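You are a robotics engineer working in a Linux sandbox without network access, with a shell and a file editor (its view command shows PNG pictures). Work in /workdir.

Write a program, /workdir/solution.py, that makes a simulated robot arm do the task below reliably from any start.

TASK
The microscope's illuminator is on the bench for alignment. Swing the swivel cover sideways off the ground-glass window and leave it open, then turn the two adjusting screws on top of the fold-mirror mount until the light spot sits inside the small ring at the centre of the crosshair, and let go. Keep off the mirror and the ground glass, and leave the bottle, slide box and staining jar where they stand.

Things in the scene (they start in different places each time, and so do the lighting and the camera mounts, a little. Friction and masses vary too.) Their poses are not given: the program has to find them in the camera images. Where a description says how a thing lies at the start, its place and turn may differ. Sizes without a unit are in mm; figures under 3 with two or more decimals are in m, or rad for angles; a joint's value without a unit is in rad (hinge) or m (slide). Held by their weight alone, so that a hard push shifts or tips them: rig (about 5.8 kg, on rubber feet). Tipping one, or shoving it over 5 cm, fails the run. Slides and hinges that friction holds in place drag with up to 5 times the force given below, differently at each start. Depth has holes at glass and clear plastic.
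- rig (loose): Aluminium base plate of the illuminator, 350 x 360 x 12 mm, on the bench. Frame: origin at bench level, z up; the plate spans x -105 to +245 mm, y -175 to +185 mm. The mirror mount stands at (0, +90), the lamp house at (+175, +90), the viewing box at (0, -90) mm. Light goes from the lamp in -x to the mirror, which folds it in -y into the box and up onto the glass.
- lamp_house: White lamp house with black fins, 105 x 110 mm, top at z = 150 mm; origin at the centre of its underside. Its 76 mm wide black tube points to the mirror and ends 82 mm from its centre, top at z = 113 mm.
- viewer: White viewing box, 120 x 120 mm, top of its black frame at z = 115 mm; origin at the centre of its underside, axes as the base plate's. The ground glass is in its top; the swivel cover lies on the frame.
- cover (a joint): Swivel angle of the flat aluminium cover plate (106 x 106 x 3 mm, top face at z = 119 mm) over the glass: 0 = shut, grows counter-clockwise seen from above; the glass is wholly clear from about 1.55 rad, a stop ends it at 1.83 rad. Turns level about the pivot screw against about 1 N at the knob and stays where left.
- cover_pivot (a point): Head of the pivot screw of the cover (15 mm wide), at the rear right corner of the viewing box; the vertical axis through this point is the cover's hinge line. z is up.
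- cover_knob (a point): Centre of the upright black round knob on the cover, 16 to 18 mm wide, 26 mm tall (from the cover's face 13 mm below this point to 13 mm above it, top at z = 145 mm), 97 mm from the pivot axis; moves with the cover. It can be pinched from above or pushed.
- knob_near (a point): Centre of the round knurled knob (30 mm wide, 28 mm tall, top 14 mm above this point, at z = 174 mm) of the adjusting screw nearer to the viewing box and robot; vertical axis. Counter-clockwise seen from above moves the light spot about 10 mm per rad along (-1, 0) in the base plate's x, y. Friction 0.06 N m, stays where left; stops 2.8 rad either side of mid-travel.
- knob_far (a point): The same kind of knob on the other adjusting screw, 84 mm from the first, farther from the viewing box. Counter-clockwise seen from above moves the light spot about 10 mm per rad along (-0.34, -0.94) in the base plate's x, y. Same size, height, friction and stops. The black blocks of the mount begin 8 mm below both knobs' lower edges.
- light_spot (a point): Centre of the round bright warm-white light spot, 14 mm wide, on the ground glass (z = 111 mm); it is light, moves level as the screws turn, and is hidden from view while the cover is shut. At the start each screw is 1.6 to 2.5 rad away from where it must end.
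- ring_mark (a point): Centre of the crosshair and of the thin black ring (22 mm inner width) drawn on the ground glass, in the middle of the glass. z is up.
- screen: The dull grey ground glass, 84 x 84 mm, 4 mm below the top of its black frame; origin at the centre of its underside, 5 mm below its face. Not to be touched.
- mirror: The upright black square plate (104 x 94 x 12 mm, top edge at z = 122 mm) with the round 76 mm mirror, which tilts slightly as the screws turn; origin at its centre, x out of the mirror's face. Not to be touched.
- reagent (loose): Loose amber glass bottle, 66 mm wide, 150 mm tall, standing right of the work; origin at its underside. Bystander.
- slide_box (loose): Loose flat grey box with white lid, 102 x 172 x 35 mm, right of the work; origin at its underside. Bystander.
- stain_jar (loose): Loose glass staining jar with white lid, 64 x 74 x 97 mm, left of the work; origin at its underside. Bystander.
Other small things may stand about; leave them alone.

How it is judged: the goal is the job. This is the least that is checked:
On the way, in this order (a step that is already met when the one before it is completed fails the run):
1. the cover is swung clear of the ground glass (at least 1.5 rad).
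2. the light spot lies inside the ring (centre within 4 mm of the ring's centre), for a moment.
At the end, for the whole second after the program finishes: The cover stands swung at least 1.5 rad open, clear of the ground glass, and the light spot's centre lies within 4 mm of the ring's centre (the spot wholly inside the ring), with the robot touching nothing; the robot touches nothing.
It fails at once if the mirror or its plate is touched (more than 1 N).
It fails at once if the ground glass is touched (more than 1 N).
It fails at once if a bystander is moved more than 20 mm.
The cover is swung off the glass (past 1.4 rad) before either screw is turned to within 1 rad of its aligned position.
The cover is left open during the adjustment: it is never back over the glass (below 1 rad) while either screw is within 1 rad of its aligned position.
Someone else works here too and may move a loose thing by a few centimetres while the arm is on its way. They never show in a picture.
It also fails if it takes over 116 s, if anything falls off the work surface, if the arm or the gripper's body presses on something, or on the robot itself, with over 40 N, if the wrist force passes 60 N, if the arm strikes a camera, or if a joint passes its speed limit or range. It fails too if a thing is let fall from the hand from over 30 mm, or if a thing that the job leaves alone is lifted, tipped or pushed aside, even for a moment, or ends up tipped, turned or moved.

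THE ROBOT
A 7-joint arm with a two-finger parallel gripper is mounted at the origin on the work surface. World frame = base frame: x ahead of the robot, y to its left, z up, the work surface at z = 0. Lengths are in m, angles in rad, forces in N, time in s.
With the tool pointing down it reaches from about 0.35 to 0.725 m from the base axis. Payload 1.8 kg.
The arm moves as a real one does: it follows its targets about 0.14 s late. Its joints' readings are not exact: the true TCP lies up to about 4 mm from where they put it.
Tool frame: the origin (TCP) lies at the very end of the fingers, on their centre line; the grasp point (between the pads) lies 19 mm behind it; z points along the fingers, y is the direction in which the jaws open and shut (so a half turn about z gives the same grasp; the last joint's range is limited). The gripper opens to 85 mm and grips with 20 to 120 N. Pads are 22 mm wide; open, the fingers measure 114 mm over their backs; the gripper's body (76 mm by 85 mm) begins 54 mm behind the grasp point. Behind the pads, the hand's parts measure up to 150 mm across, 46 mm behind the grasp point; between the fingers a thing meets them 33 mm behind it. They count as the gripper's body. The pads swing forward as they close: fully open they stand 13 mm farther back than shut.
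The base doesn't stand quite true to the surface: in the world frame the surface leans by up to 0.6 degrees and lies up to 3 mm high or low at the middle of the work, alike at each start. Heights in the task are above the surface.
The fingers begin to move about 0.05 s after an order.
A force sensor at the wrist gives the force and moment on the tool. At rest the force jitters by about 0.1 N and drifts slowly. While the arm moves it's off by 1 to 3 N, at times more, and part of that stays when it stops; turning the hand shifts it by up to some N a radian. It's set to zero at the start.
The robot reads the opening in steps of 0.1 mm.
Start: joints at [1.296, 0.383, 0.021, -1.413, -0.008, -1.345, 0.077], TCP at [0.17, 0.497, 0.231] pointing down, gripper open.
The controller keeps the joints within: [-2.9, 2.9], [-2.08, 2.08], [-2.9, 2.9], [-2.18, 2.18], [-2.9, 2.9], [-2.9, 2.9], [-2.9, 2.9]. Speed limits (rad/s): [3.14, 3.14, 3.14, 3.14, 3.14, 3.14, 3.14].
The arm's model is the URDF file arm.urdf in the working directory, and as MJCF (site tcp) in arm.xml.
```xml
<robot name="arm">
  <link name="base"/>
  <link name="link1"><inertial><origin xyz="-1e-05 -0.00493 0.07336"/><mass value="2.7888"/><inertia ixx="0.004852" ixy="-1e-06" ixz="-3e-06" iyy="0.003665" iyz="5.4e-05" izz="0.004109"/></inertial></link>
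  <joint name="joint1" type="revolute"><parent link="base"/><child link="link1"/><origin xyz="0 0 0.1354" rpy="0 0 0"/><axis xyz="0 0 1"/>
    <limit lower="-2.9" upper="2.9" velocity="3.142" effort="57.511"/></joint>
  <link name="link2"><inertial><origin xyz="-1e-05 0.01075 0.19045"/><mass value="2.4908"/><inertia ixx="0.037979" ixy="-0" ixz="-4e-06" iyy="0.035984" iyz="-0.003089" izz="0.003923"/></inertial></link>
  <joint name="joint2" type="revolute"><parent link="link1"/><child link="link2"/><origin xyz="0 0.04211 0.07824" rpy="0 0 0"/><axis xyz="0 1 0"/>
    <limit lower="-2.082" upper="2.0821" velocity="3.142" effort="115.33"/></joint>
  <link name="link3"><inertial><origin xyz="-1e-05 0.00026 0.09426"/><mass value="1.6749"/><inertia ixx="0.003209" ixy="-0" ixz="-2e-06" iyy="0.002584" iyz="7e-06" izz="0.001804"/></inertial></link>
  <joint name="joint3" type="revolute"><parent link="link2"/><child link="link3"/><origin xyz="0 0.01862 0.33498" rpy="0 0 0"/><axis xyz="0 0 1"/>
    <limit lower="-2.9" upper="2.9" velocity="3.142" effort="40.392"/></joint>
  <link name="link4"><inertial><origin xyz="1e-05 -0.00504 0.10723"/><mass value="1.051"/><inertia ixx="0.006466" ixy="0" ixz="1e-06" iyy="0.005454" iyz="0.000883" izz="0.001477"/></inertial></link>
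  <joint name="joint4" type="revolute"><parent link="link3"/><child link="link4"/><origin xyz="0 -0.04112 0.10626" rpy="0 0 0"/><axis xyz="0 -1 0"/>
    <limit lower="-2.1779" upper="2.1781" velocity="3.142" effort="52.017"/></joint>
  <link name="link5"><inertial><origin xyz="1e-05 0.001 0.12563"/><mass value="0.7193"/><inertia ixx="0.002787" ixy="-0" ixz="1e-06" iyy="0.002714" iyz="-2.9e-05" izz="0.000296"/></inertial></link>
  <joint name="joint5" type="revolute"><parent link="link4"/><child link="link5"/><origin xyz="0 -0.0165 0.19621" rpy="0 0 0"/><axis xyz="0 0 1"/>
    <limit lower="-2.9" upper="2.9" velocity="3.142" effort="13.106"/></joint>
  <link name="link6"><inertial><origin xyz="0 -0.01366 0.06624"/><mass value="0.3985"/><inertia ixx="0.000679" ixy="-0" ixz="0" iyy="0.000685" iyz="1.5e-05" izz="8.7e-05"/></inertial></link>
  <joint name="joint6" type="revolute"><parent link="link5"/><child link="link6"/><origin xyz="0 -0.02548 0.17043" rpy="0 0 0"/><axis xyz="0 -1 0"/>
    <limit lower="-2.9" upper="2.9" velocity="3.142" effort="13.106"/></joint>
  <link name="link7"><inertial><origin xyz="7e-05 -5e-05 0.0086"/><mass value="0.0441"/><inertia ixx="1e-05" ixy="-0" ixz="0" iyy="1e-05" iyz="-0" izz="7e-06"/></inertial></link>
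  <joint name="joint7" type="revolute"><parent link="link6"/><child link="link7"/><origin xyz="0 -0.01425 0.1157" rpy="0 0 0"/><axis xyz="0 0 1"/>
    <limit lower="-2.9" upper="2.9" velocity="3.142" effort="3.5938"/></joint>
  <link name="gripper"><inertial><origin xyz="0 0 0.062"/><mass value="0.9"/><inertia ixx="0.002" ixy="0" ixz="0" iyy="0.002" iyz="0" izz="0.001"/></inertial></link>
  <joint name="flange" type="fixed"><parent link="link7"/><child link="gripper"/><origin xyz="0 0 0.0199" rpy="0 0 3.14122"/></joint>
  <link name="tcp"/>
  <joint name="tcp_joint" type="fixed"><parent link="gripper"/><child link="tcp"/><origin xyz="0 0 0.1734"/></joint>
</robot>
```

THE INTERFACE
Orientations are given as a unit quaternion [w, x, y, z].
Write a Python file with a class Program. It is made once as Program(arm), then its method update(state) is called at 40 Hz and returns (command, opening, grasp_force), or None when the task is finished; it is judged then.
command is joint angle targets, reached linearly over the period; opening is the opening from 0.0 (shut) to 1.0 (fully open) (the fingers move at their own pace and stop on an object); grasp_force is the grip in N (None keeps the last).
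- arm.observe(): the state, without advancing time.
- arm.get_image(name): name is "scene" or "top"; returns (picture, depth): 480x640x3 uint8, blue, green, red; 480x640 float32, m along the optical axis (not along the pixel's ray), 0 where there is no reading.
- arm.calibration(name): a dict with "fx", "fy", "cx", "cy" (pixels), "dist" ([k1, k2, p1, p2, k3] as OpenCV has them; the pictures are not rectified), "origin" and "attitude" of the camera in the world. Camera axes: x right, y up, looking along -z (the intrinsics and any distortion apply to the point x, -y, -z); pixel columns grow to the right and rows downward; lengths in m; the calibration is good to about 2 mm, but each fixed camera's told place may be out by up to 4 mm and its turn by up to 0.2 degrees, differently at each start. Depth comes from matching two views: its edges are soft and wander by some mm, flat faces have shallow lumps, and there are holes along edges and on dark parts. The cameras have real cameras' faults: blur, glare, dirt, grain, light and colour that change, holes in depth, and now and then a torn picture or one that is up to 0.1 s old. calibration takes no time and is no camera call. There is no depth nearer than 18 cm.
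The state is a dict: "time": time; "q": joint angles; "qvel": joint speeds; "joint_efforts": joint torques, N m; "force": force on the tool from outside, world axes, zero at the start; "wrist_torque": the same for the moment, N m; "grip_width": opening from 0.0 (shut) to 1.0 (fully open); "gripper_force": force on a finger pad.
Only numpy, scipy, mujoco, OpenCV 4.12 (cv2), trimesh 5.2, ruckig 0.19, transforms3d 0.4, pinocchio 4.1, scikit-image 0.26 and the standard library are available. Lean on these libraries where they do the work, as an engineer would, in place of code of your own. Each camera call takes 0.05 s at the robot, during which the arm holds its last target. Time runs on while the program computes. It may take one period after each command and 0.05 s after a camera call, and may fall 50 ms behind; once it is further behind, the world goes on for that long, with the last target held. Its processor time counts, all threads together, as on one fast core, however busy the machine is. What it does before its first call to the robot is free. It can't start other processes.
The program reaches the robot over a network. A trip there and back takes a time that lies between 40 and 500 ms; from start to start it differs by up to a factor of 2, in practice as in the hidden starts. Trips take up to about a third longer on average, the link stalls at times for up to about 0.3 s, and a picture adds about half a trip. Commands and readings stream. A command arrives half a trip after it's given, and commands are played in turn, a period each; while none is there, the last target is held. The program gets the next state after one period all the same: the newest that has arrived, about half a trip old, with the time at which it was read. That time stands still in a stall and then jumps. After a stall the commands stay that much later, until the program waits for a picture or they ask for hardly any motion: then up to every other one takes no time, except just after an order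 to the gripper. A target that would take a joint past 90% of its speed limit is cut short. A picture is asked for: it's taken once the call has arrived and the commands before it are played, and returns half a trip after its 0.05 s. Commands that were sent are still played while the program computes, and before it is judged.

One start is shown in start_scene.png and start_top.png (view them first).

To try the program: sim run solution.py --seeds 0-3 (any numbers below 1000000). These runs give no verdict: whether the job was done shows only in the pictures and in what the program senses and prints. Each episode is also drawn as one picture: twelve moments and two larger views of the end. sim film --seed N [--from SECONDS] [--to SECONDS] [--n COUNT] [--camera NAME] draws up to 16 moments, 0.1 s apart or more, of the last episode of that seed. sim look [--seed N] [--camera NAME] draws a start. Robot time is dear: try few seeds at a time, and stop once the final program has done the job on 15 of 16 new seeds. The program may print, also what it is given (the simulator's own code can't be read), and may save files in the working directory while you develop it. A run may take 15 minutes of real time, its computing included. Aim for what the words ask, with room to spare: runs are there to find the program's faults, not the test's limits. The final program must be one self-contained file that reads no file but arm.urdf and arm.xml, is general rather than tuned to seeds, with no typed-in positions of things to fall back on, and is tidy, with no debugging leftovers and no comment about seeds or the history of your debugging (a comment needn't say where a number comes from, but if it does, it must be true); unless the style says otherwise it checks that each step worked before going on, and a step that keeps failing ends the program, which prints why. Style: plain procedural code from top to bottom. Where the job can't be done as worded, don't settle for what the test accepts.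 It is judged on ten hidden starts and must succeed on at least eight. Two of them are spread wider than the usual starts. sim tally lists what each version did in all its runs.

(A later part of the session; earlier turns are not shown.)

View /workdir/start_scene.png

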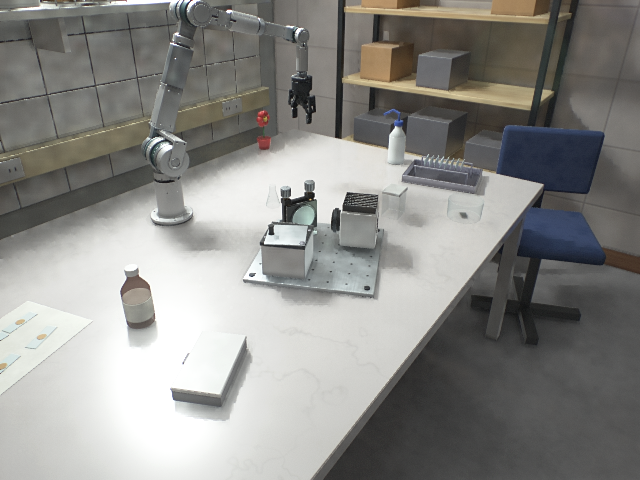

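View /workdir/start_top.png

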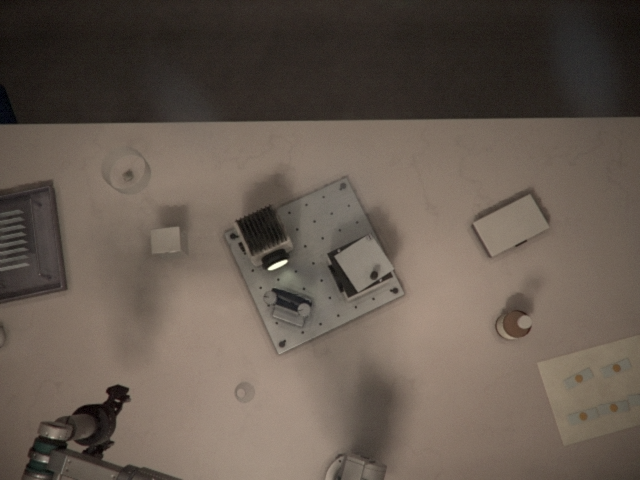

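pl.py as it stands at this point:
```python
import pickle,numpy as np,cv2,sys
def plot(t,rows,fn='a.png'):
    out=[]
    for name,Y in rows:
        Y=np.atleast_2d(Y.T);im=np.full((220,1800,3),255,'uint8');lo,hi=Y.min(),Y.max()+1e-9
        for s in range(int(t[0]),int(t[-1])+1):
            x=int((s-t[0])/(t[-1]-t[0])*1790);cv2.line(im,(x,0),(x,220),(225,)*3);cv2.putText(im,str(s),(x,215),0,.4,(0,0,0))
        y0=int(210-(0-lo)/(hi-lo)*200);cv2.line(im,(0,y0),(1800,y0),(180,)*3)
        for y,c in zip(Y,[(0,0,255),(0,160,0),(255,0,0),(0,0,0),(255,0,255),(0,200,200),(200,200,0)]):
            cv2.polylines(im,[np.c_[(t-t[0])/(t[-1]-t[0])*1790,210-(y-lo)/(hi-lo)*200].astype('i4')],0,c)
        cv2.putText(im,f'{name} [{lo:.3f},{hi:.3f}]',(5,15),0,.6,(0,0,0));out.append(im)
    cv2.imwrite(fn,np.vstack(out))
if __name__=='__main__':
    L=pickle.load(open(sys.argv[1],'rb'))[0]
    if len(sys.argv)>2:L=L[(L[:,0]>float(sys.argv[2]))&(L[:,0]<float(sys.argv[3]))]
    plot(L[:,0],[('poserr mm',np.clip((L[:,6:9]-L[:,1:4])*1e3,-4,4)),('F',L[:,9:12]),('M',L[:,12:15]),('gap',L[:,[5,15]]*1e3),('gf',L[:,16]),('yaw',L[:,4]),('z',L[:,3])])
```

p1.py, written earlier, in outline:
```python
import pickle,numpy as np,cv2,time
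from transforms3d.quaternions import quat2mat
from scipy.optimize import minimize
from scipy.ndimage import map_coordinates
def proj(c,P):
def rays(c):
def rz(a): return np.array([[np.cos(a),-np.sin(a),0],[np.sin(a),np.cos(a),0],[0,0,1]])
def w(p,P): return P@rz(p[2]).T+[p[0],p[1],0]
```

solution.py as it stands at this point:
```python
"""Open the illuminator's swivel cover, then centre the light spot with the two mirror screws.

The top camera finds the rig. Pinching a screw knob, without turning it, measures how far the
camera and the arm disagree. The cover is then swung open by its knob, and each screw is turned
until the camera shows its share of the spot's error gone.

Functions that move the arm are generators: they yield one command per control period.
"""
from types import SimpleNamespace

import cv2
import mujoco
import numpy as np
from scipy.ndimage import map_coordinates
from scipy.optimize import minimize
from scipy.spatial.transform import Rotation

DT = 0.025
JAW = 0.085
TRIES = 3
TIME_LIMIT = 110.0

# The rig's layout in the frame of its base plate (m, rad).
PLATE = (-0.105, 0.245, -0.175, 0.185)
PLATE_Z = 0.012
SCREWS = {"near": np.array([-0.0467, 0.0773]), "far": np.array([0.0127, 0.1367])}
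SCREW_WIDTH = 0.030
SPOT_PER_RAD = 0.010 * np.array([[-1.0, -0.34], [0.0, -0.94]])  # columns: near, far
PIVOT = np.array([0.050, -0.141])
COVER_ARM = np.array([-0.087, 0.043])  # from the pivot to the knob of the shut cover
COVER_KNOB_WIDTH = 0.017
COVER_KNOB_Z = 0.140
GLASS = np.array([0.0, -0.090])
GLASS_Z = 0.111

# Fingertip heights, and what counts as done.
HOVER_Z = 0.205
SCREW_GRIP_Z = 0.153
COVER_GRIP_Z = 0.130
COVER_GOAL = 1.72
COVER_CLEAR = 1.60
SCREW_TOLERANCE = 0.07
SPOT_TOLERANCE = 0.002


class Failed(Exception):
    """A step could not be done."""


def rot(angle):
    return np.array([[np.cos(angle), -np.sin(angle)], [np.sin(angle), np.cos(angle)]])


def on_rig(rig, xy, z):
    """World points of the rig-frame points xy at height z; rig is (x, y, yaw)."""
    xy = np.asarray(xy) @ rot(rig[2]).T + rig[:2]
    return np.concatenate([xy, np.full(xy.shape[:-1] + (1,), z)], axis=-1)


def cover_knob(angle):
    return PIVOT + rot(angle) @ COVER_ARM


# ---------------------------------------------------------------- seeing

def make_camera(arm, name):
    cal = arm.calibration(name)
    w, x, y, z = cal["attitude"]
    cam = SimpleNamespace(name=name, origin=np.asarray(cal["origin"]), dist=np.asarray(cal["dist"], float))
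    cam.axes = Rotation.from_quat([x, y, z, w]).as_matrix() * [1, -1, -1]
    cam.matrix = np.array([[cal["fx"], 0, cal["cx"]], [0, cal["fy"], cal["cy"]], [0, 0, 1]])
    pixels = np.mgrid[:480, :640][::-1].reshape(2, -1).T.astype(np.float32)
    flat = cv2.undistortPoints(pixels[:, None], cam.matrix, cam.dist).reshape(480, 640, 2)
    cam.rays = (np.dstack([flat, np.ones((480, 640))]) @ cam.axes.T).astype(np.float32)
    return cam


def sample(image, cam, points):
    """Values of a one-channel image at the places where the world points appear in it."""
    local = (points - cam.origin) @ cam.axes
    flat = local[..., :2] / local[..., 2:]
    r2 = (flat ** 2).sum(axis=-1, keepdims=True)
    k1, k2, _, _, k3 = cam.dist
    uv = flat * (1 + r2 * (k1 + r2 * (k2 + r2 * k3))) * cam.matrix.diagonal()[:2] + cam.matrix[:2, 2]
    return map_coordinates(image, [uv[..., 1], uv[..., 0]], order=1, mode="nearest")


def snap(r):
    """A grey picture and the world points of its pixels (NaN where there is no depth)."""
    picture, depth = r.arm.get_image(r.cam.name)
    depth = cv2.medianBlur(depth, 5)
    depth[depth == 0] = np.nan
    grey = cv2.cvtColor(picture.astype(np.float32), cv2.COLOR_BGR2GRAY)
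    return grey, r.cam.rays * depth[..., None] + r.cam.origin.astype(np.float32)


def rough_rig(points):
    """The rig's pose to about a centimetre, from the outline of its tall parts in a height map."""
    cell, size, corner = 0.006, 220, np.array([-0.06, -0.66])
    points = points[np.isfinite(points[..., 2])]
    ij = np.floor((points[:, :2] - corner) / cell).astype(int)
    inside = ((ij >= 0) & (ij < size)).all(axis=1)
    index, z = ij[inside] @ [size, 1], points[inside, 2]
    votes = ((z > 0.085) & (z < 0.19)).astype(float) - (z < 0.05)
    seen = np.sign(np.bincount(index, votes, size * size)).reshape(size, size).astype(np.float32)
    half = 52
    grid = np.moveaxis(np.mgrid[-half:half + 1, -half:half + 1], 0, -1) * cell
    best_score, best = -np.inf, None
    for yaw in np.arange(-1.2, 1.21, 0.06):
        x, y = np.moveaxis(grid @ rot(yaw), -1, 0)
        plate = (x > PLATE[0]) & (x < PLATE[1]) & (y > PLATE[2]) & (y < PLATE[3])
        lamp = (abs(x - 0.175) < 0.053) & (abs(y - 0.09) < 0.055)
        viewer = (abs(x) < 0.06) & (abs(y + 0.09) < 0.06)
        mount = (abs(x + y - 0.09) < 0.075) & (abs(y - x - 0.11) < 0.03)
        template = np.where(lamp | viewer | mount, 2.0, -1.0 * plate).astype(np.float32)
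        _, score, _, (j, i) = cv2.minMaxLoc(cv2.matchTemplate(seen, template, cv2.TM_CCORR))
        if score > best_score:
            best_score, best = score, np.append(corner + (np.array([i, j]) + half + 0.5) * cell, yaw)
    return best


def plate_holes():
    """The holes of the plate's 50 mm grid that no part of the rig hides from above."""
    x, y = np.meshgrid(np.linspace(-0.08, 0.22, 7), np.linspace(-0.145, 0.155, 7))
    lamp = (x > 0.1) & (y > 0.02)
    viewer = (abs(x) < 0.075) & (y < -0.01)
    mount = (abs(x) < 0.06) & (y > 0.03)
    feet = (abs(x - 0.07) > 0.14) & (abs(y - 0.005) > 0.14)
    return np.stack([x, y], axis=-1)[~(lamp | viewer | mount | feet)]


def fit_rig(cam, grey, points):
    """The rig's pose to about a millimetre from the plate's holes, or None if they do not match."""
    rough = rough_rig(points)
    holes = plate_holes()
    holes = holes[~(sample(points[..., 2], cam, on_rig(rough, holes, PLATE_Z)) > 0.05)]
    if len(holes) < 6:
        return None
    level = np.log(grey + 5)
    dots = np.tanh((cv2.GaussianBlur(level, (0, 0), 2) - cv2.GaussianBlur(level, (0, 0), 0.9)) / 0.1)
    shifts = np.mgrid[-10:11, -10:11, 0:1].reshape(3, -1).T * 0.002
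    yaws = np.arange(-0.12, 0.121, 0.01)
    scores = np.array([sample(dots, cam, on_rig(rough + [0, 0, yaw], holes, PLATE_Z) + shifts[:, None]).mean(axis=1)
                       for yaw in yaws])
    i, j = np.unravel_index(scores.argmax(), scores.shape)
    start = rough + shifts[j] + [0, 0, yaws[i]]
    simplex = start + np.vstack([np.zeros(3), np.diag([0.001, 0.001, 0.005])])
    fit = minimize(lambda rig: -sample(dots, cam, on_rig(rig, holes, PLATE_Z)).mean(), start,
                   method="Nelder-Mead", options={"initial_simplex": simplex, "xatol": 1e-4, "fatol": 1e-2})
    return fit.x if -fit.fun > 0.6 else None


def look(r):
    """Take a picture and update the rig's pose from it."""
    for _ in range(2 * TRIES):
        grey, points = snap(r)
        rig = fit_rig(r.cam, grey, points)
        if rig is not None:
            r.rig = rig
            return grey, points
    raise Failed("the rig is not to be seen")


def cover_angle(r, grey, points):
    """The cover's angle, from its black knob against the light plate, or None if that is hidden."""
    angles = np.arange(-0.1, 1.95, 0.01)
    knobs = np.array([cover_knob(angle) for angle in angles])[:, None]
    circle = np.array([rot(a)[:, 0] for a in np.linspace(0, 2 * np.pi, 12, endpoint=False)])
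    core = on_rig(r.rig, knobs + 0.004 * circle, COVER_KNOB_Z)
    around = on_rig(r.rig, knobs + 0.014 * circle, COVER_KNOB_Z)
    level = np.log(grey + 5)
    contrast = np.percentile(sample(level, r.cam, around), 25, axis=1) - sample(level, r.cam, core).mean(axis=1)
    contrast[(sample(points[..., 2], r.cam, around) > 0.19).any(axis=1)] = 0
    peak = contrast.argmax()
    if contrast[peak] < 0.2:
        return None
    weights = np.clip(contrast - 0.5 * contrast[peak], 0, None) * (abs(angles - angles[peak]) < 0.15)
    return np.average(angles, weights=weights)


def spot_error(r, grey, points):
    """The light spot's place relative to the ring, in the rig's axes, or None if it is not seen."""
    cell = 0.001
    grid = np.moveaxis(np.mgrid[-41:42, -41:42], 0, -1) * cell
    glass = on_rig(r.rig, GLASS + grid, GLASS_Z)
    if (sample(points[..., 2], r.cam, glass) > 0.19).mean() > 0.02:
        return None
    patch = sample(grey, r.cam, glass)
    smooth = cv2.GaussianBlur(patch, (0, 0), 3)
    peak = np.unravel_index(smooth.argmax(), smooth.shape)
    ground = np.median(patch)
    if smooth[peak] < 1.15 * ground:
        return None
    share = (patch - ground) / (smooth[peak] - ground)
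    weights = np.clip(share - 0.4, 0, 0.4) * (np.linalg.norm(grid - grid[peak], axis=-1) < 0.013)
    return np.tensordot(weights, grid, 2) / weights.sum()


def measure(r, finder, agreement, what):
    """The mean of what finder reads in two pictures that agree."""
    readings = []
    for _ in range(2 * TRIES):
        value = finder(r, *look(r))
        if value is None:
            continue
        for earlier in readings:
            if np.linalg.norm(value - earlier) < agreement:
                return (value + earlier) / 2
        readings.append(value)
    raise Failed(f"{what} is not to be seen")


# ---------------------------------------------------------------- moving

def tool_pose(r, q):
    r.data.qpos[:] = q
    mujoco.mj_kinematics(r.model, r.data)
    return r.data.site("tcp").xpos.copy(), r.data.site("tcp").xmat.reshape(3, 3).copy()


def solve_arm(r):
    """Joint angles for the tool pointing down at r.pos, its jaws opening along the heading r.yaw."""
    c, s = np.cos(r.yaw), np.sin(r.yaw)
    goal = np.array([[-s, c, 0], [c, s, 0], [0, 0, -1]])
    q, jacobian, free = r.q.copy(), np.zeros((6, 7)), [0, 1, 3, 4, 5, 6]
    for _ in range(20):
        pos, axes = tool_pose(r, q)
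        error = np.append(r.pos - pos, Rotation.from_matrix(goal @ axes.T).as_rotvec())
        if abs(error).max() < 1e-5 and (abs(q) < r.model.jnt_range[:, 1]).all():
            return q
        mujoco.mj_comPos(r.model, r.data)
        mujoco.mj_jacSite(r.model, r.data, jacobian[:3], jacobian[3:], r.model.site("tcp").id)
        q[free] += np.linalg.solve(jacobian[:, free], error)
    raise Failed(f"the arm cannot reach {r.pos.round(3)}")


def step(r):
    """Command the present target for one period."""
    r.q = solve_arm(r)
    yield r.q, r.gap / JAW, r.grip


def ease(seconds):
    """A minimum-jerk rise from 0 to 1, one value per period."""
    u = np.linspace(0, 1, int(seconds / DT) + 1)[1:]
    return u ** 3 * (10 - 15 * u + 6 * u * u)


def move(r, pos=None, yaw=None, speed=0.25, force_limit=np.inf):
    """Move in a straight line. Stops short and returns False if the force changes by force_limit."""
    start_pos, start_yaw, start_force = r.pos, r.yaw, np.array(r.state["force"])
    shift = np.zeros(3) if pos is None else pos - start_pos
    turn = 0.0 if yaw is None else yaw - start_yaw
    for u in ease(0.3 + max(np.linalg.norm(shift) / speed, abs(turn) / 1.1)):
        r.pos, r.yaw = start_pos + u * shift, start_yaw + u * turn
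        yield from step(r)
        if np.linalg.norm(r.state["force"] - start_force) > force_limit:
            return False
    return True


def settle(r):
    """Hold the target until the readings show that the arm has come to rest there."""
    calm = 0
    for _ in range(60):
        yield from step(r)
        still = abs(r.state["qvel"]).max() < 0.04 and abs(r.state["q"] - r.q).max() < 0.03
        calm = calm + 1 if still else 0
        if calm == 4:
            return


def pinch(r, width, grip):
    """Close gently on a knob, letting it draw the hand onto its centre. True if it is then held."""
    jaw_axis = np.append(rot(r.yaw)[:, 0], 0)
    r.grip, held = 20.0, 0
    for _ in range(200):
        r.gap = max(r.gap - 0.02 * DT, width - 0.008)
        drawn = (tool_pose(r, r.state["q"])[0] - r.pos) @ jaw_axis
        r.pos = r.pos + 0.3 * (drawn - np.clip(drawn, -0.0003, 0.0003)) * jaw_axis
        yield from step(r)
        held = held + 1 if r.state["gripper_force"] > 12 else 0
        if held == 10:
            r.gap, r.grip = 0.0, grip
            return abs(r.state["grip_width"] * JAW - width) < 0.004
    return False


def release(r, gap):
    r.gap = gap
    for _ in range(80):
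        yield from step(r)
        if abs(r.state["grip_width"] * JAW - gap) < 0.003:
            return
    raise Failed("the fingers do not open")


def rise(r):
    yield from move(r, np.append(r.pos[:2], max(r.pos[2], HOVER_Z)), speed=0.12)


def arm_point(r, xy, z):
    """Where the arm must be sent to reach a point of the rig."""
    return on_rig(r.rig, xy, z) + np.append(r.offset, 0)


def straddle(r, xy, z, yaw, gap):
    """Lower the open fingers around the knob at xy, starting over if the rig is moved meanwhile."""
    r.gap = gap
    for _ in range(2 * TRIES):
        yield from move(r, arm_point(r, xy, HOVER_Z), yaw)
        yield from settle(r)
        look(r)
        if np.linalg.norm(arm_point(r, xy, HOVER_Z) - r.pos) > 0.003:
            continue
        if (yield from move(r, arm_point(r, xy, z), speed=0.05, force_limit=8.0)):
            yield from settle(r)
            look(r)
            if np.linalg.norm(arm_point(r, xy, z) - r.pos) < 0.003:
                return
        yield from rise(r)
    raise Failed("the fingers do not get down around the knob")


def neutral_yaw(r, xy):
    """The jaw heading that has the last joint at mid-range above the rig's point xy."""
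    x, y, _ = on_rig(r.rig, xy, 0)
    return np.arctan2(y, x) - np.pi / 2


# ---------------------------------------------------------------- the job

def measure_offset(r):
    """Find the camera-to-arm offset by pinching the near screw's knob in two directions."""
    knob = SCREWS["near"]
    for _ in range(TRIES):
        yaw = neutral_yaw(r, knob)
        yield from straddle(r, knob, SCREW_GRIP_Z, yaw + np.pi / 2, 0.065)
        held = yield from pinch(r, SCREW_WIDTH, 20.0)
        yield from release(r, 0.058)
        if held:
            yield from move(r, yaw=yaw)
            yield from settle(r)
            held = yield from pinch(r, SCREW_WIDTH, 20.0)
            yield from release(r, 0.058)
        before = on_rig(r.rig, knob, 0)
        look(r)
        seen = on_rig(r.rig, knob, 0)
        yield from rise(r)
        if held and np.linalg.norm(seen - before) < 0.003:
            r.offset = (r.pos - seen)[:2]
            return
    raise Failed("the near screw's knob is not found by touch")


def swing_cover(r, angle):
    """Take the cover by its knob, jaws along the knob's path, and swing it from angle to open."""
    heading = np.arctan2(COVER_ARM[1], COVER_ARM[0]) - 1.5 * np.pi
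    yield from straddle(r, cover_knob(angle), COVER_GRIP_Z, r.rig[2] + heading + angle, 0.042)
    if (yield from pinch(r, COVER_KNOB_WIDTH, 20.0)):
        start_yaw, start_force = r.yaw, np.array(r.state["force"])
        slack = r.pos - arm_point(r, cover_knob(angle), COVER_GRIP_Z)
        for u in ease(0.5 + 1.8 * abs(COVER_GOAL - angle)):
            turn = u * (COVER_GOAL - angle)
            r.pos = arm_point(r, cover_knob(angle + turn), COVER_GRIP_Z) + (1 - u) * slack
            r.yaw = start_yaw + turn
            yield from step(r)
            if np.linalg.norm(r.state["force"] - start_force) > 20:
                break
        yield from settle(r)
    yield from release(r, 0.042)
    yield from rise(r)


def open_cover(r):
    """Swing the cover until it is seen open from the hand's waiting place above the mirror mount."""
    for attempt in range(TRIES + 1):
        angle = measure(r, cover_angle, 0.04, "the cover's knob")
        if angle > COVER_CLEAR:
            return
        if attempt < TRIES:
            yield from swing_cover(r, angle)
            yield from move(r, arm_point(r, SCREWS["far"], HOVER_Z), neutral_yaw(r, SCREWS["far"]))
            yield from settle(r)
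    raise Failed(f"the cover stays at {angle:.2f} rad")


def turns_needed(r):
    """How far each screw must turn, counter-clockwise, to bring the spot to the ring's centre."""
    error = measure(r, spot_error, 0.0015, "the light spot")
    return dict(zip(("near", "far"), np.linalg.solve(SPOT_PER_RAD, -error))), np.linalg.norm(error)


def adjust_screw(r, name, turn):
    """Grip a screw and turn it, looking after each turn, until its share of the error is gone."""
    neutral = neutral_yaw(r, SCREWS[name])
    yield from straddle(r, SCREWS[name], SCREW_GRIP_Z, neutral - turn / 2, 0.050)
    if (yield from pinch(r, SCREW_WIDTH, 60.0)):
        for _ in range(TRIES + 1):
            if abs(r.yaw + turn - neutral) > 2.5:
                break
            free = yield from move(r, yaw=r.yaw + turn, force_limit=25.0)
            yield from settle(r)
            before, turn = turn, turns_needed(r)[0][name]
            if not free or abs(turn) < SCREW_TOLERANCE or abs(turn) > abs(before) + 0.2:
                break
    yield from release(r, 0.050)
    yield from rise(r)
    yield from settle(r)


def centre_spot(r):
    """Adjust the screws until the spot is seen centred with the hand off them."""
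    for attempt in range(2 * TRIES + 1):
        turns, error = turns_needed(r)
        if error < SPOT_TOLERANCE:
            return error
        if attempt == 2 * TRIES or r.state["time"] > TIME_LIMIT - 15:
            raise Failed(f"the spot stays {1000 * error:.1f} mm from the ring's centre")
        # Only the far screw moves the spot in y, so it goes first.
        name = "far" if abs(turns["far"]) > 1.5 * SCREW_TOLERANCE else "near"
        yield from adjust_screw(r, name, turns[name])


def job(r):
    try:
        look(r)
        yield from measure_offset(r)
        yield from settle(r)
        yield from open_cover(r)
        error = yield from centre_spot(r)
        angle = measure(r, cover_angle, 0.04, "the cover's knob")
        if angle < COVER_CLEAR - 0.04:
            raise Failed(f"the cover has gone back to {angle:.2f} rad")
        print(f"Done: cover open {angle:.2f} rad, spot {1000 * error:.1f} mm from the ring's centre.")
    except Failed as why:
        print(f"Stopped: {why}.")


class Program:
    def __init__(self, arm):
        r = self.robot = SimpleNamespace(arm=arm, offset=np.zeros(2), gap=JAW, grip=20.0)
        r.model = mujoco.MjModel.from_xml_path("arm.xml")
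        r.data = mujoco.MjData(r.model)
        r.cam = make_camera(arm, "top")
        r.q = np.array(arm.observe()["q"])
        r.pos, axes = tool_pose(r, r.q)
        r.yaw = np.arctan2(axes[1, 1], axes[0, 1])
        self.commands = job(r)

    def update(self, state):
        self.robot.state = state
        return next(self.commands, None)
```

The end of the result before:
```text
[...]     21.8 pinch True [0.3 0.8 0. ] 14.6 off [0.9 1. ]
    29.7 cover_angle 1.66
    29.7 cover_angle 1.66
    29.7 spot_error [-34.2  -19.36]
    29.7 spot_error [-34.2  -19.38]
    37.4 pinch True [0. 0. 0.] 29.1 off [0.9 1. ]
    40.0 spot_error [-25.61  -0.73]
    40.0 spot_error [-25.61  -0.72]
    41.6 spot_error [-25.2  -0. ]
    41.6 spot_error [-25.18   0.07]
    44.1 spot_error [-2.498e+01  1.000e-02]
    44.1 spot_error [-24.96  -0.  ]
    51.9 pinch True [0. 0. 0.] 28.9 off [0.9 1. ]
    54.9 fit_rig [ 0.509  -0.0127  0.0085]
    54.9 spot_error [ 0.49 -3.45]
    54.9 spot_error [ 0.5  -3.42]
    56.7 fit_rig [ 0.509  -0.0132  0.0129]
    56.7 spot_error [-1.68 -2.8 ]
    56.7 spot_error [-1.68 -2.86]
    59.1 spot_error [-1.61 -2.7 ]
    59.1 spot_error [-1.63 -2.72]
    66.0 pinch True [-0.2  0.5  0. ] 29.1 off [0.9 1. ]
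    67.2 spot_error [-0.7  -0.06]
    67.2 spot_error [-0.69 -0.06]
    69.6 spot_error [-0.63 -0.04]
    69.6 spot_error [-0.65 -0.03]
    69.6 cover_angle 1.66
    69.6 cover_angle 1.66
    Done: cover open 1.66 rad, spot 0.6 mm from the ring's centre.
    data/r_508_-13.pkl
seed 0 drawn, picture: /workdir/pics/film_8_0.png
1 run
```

```bash
cd /workdir; python pl.py data/r_508_-13.pkl; cat > g.py <<'E'
import sys,pickle
from p1 import *
rows=[]
for fn in sys.argv[1:]:
    L,IM,cal,sc=pickle.load(open(fn,'rb'))
    S=[i for i in IM if 'spot_error' in i][::2]
    S=[S[int(i)] for i in np.linspace(0,len(S)-1,5).round()]
    row=[]
    for i in S:
        o=ortho(cal['top'],i['im'][0],i['rig'],.111,(-.07,.07),(-.16,-.02),.0005)[:280,:280];o=np.clip(o*(255/np.percentile(o,99.8)),0,255).astype('uint8')
        e=i['spot_error']
        if e is not None:cv2.drawMarker(o,(int(round(140-e[1]*2000)),int(round(140-e[0]*2000))),(0,0,255),0,8)
        for a,b in(((140,0),(140,40)),((0,140),(40,140)),((140,240),(140,280)),((240,140),(280,140))):cv2.line(o,a,b,(0,255,0))
        row.append(o)
    row.append(ortho(cal['scene'],sc,i['rig'],.111,(-.07,.07),(-.16,-.02),.0005)[:280,:280])
    u,v=proj(cal['top'],w(i['rig'],np.array([0,-.04,.1]))).astype(int)
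    row.append(cv2.resize(i['im'][0][v-110:v+110,u-110:u+110],(280,280)))
    rows.append(np.hstack(row))
cv2.imwrite('b.png',np.vstack(rows))
E
python g.py data/r_508_-13.pkl
```

View /workdir/pics/film_8_0.png

View /workdir/a.png

View /workdir/b.png

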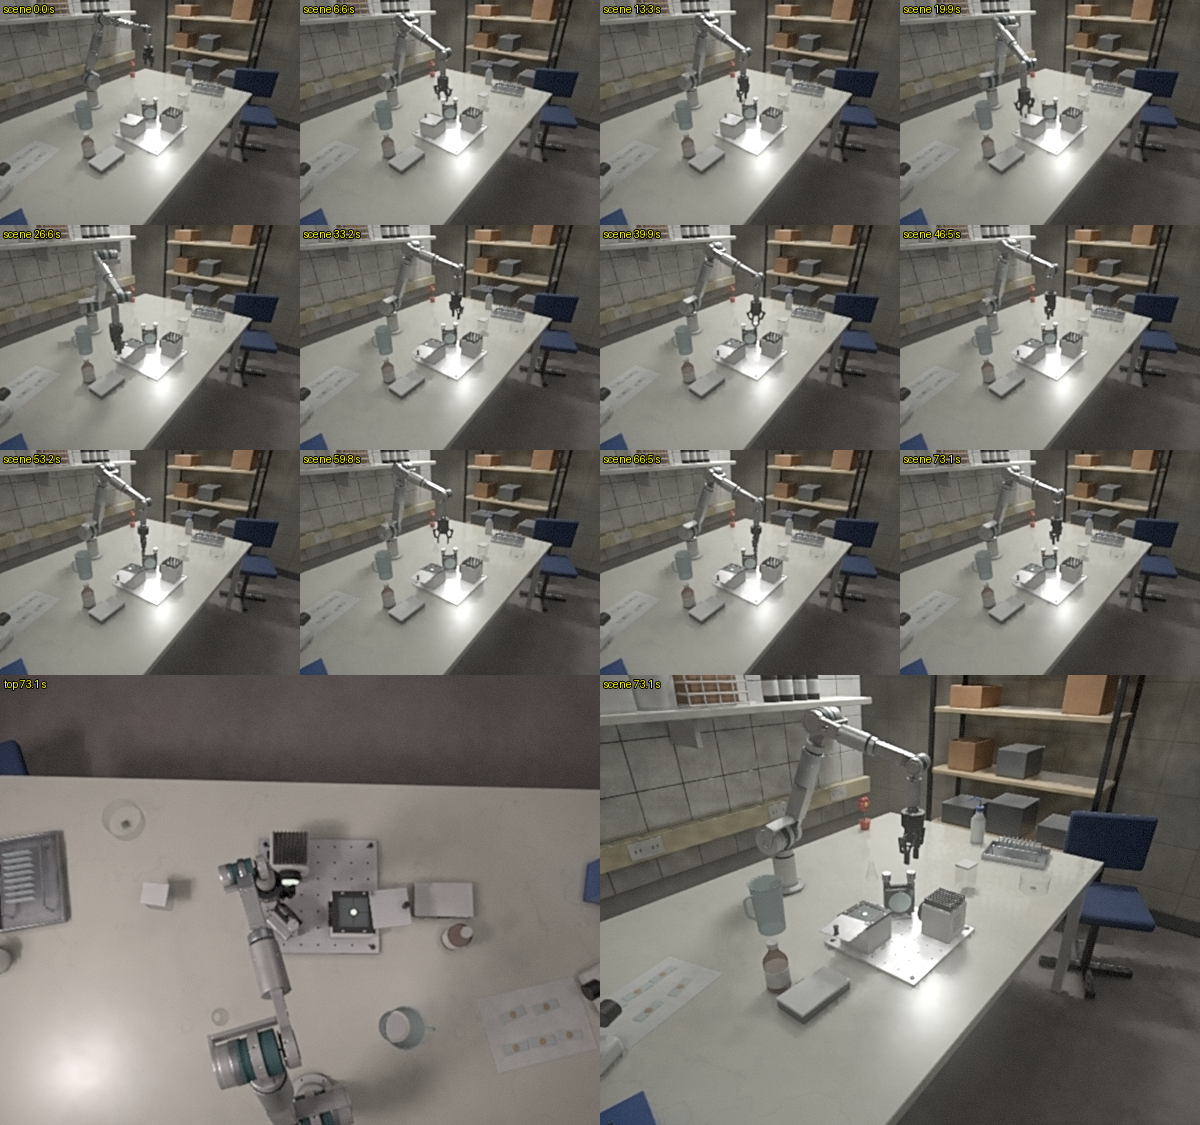

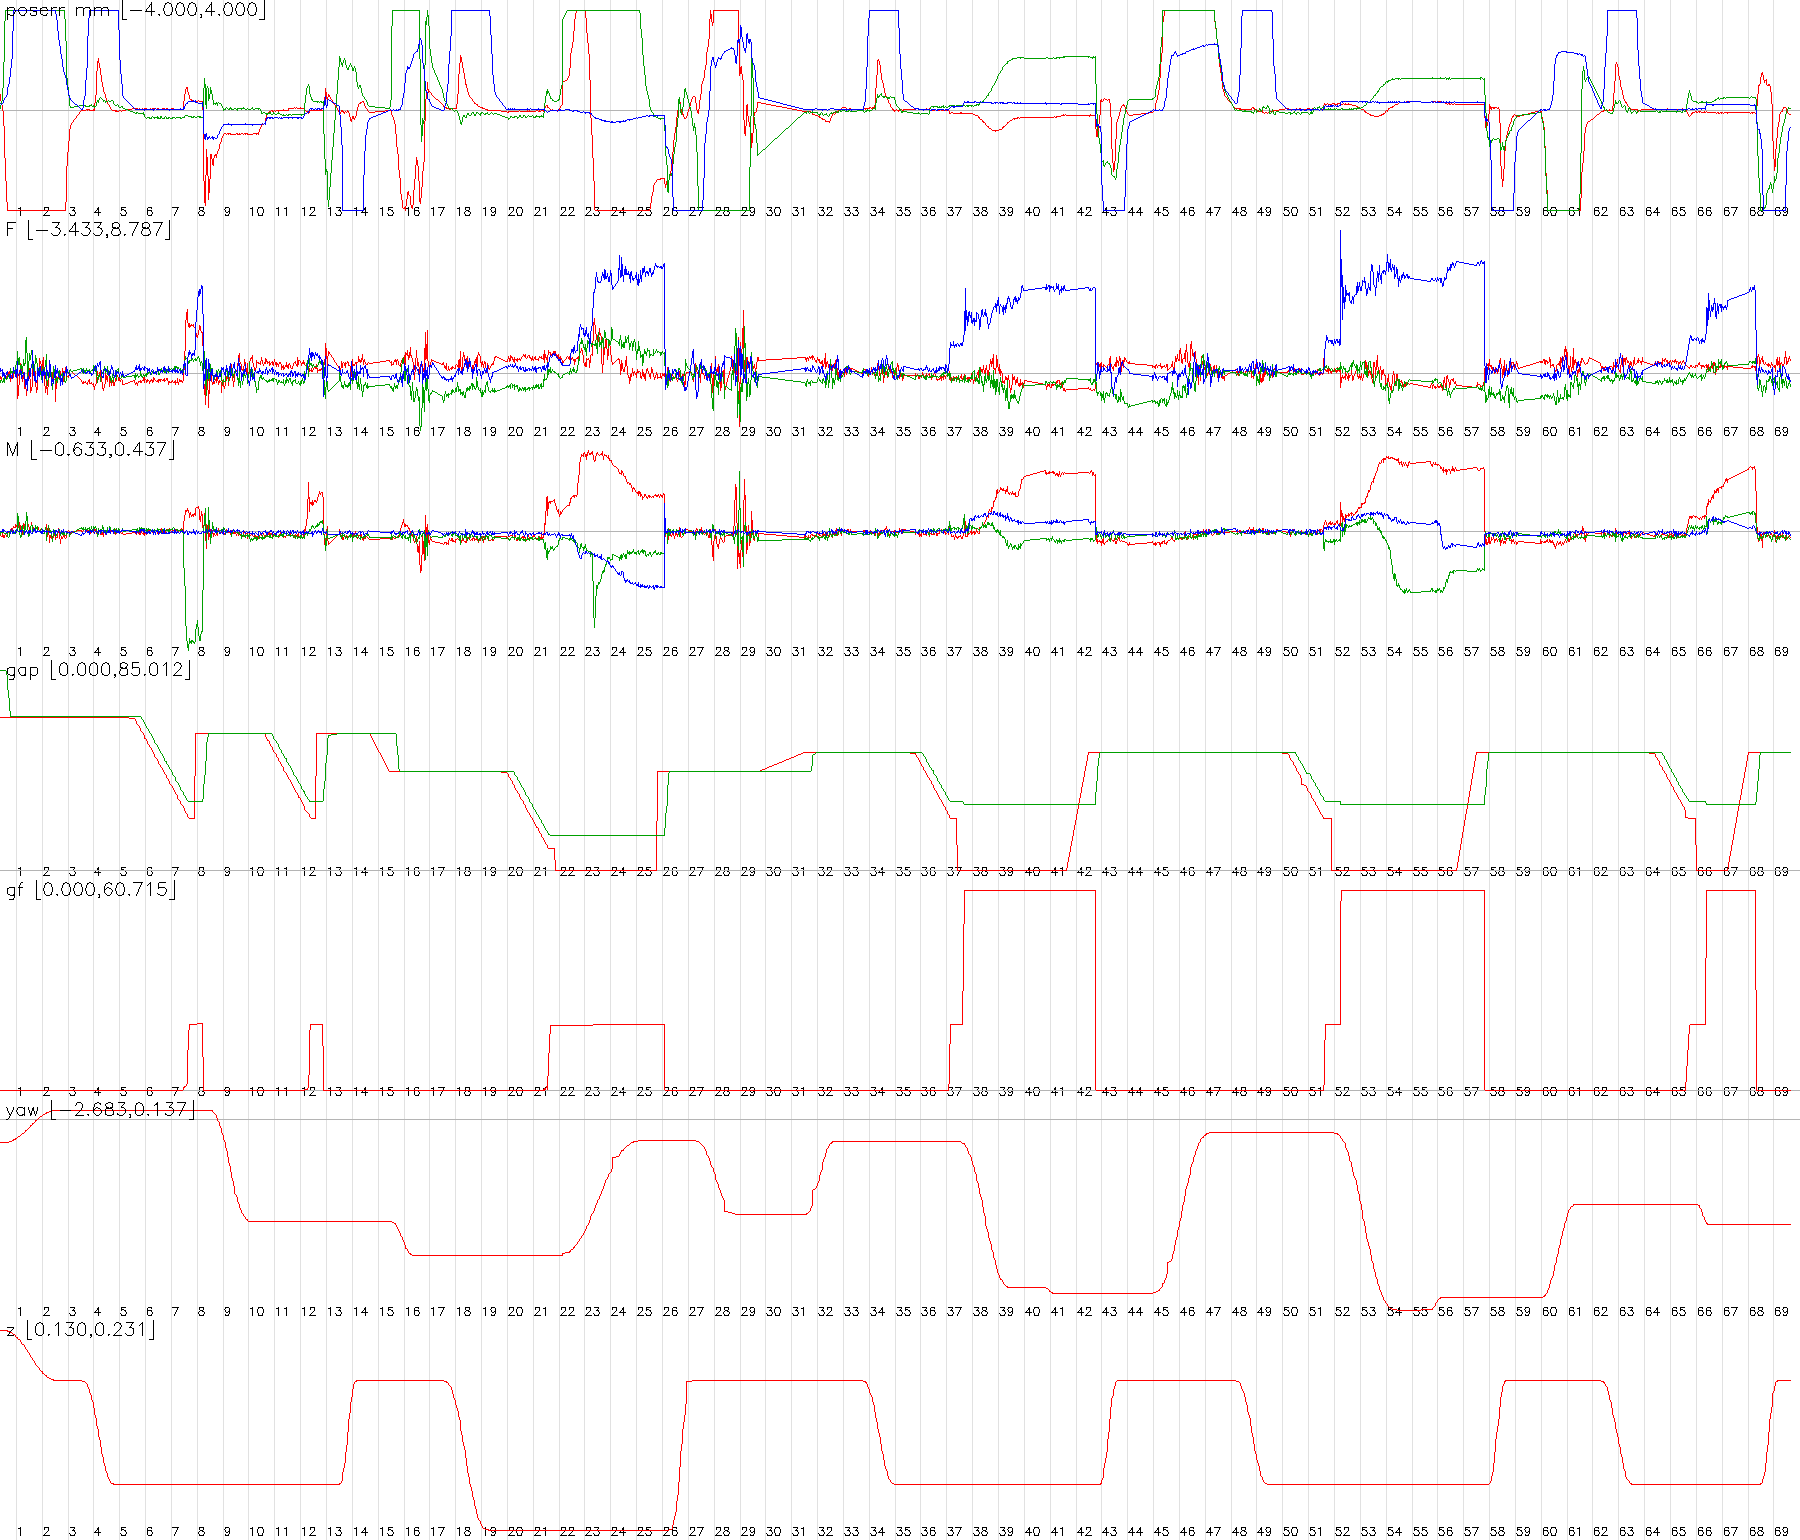

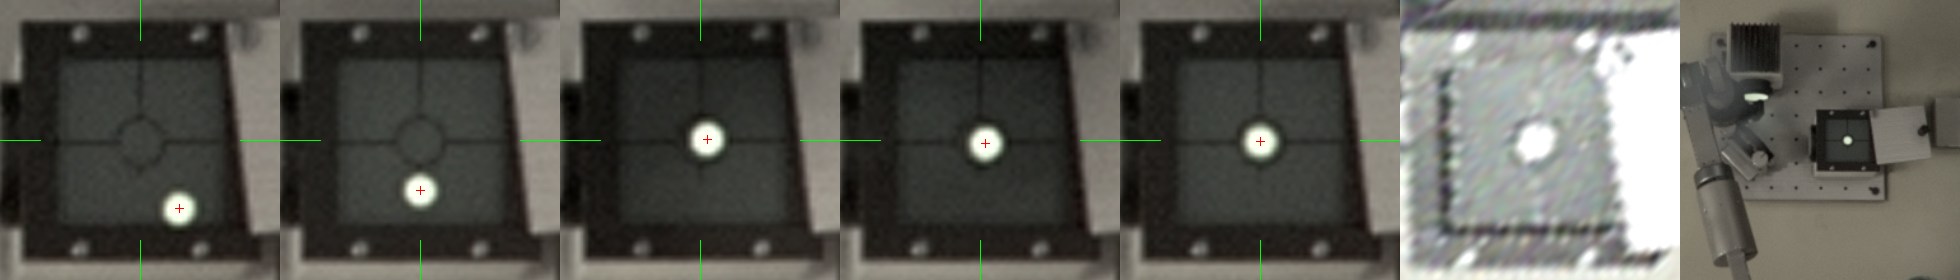

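```bash
cd /workdir; cat > ed.py <<'E'
s=open('solution.py').read()
def rep(a,b):
    global s
    assert s.count(a)==1,a
    s=s.replace(a,b)
def between(a,b,new):
    global s
    i=s.index(a);j=s.index(b,i);s=s[:i]+new+s[j:]
between('def spot_error','# ---------------------------------------------------------------- moving','''def line_offset(patch, ticks):
    """Where the crosshair line along the patch's first axis lies; 0 if it is too faint to tell."""
    darkness = cv2.GaussianBlur(patch, (0, 0), 3) - cv2.GaussianBlur(patch, (0, 0), 1)
    profile = np.median(darkness[(abs(ticks) > 0.014) & (abs(ticks) < 0.037)], axis=0)
    central = profile * (abs(ticks) < 0.0055)
    if central.max() < 3 * profile[(abs(ticks) > 0.008) & (abs(ticks) < 0.03)].std():
        return 0.0
    return np.average(ticks, weights=np.clip(central - 0.4 * central.max(), 0, None))


def spot_error(r, grey, points):
    """The light spot's place relative to the ring, in the rig's axes, or None if it is not seen."""
    ticks = np.linspace(-0.05, 0.05, 101)
    grid = np.stack(np.meshgrid(ticks, ticks, indexing="ij"), axis=-1)
    on_glass = abs(grid).max(axis=-1) < 0.039
    plane = on_rig(r.rig, GLASS + grid, GLASS_Z)
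    if (sample(points[..., 2], r.cam, plane[on_glass]) > 0.19).mean() > 0.02:
        return None
    patch = sample(grey, r.cam, plane)
    # The opening keeps only what is wider than the spot, so glare and the cover drop out.
    smooth = cv2.GaussianBlur(patch, (0, 0), 1.5)
    ground = cv2.morphologyEx(smooth, cv2.MORPH_OPEN, np.ones((25, 25), np.uint8), borderType=cv2.BORDER_REPLICATE)
    light = smooth - ground
    peak = np.unravel_index((cv2.GaussianBlur(light, (0, 0), 3) * on_glass).argmax(), light.shape)
    if light[peak] < 20:
        return None
    weights = np.clip(light / light[peak] - 0.4, 0, 0.4) * (np.linalg.norm(grid - grid[peak], axis=-1) < 0.011)
    if not 80 < np.count_nonzero(weights) < 330:
        return None
    ring = np.array([line_offset(patch.T.copy(), ticks), line_offset(patch, ticks)])
    return np.tensordot(weights, grid, 2) / weights.sum() - ring


def measure(r, finder, agreement):
    """The mean of what finder reads in two pictures that agree, or None if no two do."""
    readings = []
    for _ in range(2 * TRIES):
        value = finder(r, *look(r))
        if value is None:
            continue
        for earlier in readings:
            if np.linalg.norm(value - earlier) < agreement:
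                return (value + earlier) / 2
        readings.append(value)
    return None


''')
rep('COVER_KNOB_WIDTH = 0.017','COVER_KNOB_WIDTH = 0.016')
rep('from types import','from contextlib import suppress\nfrom types import')
rep('''# ---------------------------------------------------------------- the job
''','''def stand_clear(r):
    """Wait above the far screw, where the arm hides neither the glass nor the cover."""
    yield from move(r, arm_point(r, SCREWS["far"], HOVER_Z))
    yield from settle(r)


# ---------------------------------------------------------------- the job
''')
between('def open_cover','class Program','''def read_cover(r):
    angle = measure(r, cover_angle, 0.04)
    if angle is None:
        raise Failed("the cover's knob is not to be seen")
    return angle


def open_cover(r):
    """Swing the cover until it is seen to be open."""
    for attempt in range(TRIES + 1):
        yield from stand_clear(r)
        angle = read_cover(r)
        if angle > COVER_CLEAR:
            return
        if attempt < TRIES:
            yield from swing_cover(r, angle)
    raise Failed(f"the cover stays at {angle:.2f} rad")


def turns_needed(error):
    """How far each screw must turn, counter-clockwise, to cancel the spot's error."""
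    return dict(zip(("near", "far"), np.linalg.solve(SPOT_PER_RAD, -error)))


def adjust_screw(r, name, turn):
    """Grip a screw and turn it, looking after each turn, until its share of the error is gone."""
    neutral = neutral_yaw(r, SCREWS[name])
    yield from straddle(r, SCREWS[name], SCREW_GRIP_Z, neutral - turn / 2, 0.050)
    if (yield from pinch(r, SCREW_WIDTH, 60.0)):
        for _ in range(TRIES):
            if abs(r.yaw + turn - neutral) > 2.5:
                break
            free = yield from move(r, yaw=r.yaw + turn, force_limit=25.0)
            yield from settle(r)
            error = measure(r, spot_error, 0.0015) if free else None
            if error is None:
                break
            turn = turns_needed(error)[name]
            if abs(turn) < SCREW_TOLERANCE:
                break
    yield from release(r, 0.050)
    yield from rise(r)


def centre_spot(r):
    """Adjust the screws until the spot is seen centred with the hand off them."""
    while True:
        error = measure(r, spot_error, 0.0015)
        if error is None:
            raise Failed("the light spot is not to be seen")
        distance = np.linalg.norm(error)
        if distance < SPOT_TOLERANCE:
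            return distance
        if r.state["time"] > LAST_GRIP_TIME:
            raise Failed(f"time is up with the spot {1000 * distance:.1f} mm from the ring's centre")
        turns = turns_needed(error)
        name = max(turns, key=lambda screw: abs(turns[screw]))
        yield from adjust_screw(r, name, turns[name])
        yield from stand_clear(r)


def job(r):
    try:
        look(r)
        yield from measure_offset(r)
        yield from open_cover(r)
        distance = yield from centre_spot(r)
        angle = read_cover(r)
        if angle < COVER_CLEAR - 0.04:
            raise Failed(f"the cover has gone back to {angle:.2f} rad")
        print(f"Done: cover open {angle:.2f} rad, spot {1000 * distance:.1f} mm from the ring's centre.")
    except Failed as why:
        print(f"Stopped: {why}.")
        with suppress(Failed):
            yield from release(r, 0.050)
            yield from rise(r)


''')
rep('TIME_LIMIT = 110.0','LAST_GRIP_TIME = 95.0  # a later grip on a screw might not end within the time allowed')
rep('''name = max(turns, key=lambda screw: abs(turns[screw]))''','''name = "far" if abs(turns["far"]) > min(abs(turns["near"]), 0.5) else "near"''')
rep('''        turns = turns_needed(error)
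''','''        # The far screw goes first: it moves the spot in both x and y, the near one mainly in x.
        turns = turns_needed(error)
''')
open('solution.py','w').write(s)
d=open('dbg_tail.py').read()
d=d.replace("_job=job","""_move=move
def move(r,pos=None,yaw=None,**k):
    if pos is None and r.gap==0: print('   turn',round(yaw-r.yaw,3))
    v=yield from _move(r,pos,yaw,**k)
    if not v:print('FORCE STOP')
    return v
_job=job""").replace(">.004:",">.008:")
open('dbg_tail.py','w').write(d)
E
python ed.py; cat > off.py <<'E'
import sys,pickle,numpy as np,solution as S
from types import SimpleNamespace as N
lo=S.line_offset;LO=[]
def l(*a):v=lo(*a);LO.append(v*1e3);return v
S.line_offset=l
for fn in sys.argv[1:]:
    L,IM,cal,sc=pickle.load(open(fn,'rb'));r=N(cam=S.make_camera(N(calibration=lambda n:cal[n]),'top'))
    for i in IM:
        if 'spot_error' not in i:continue
        r.arm=N(get_image=lambda n:(i['im'][0],i['im'][1].astype('f4')));r.rig=i['rig'];LO.clear()
        e=S.spot_error(r,*S.snap(r));print(None if e is None else (e*1e3).round(2),np.round(LO,2))
E
python off.py data/r_508_-13.pkl; cat solution.py dbg_tail.py > dbg.py
```

```text
[-33.33 -19.58] [-1.02  0.26]
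[-33.36 -19.8 ] [-0.97  0.46]
[-24.76  -1.06] [-0.86  0.29]
[-24.7   -1.09] [-0.92  0.33]
[-24.23  -0.19] [-0.98  0.19]
[-24.24  -0.36] [-0.95  0.45]
[-24.14  -0.38] [-0.85  0.43]
[-24.09  -0.47] [-0.9   0.47]
[ 0.94 -3.12] [-0.4  -0.24]
[ 0.99 -2.98] [-0.45 -0.34]
[-0.77 -3.22] [-0.76  0.48]
[-0.57 -3.05] [-0.98  0.28]
[-0.61 -3.05] [-0.95  0.36]
[-0.58 -3.18] [-1.01  0.47]
[ 0.23 -0.39] [-0.92  0.33]
[ 0.17 -0.42] [-0.88  0.38]
[ 0.13 -0.22] [-0.78  0.18]
[ 0.17 -0.39] [-0.84  0.37]
```

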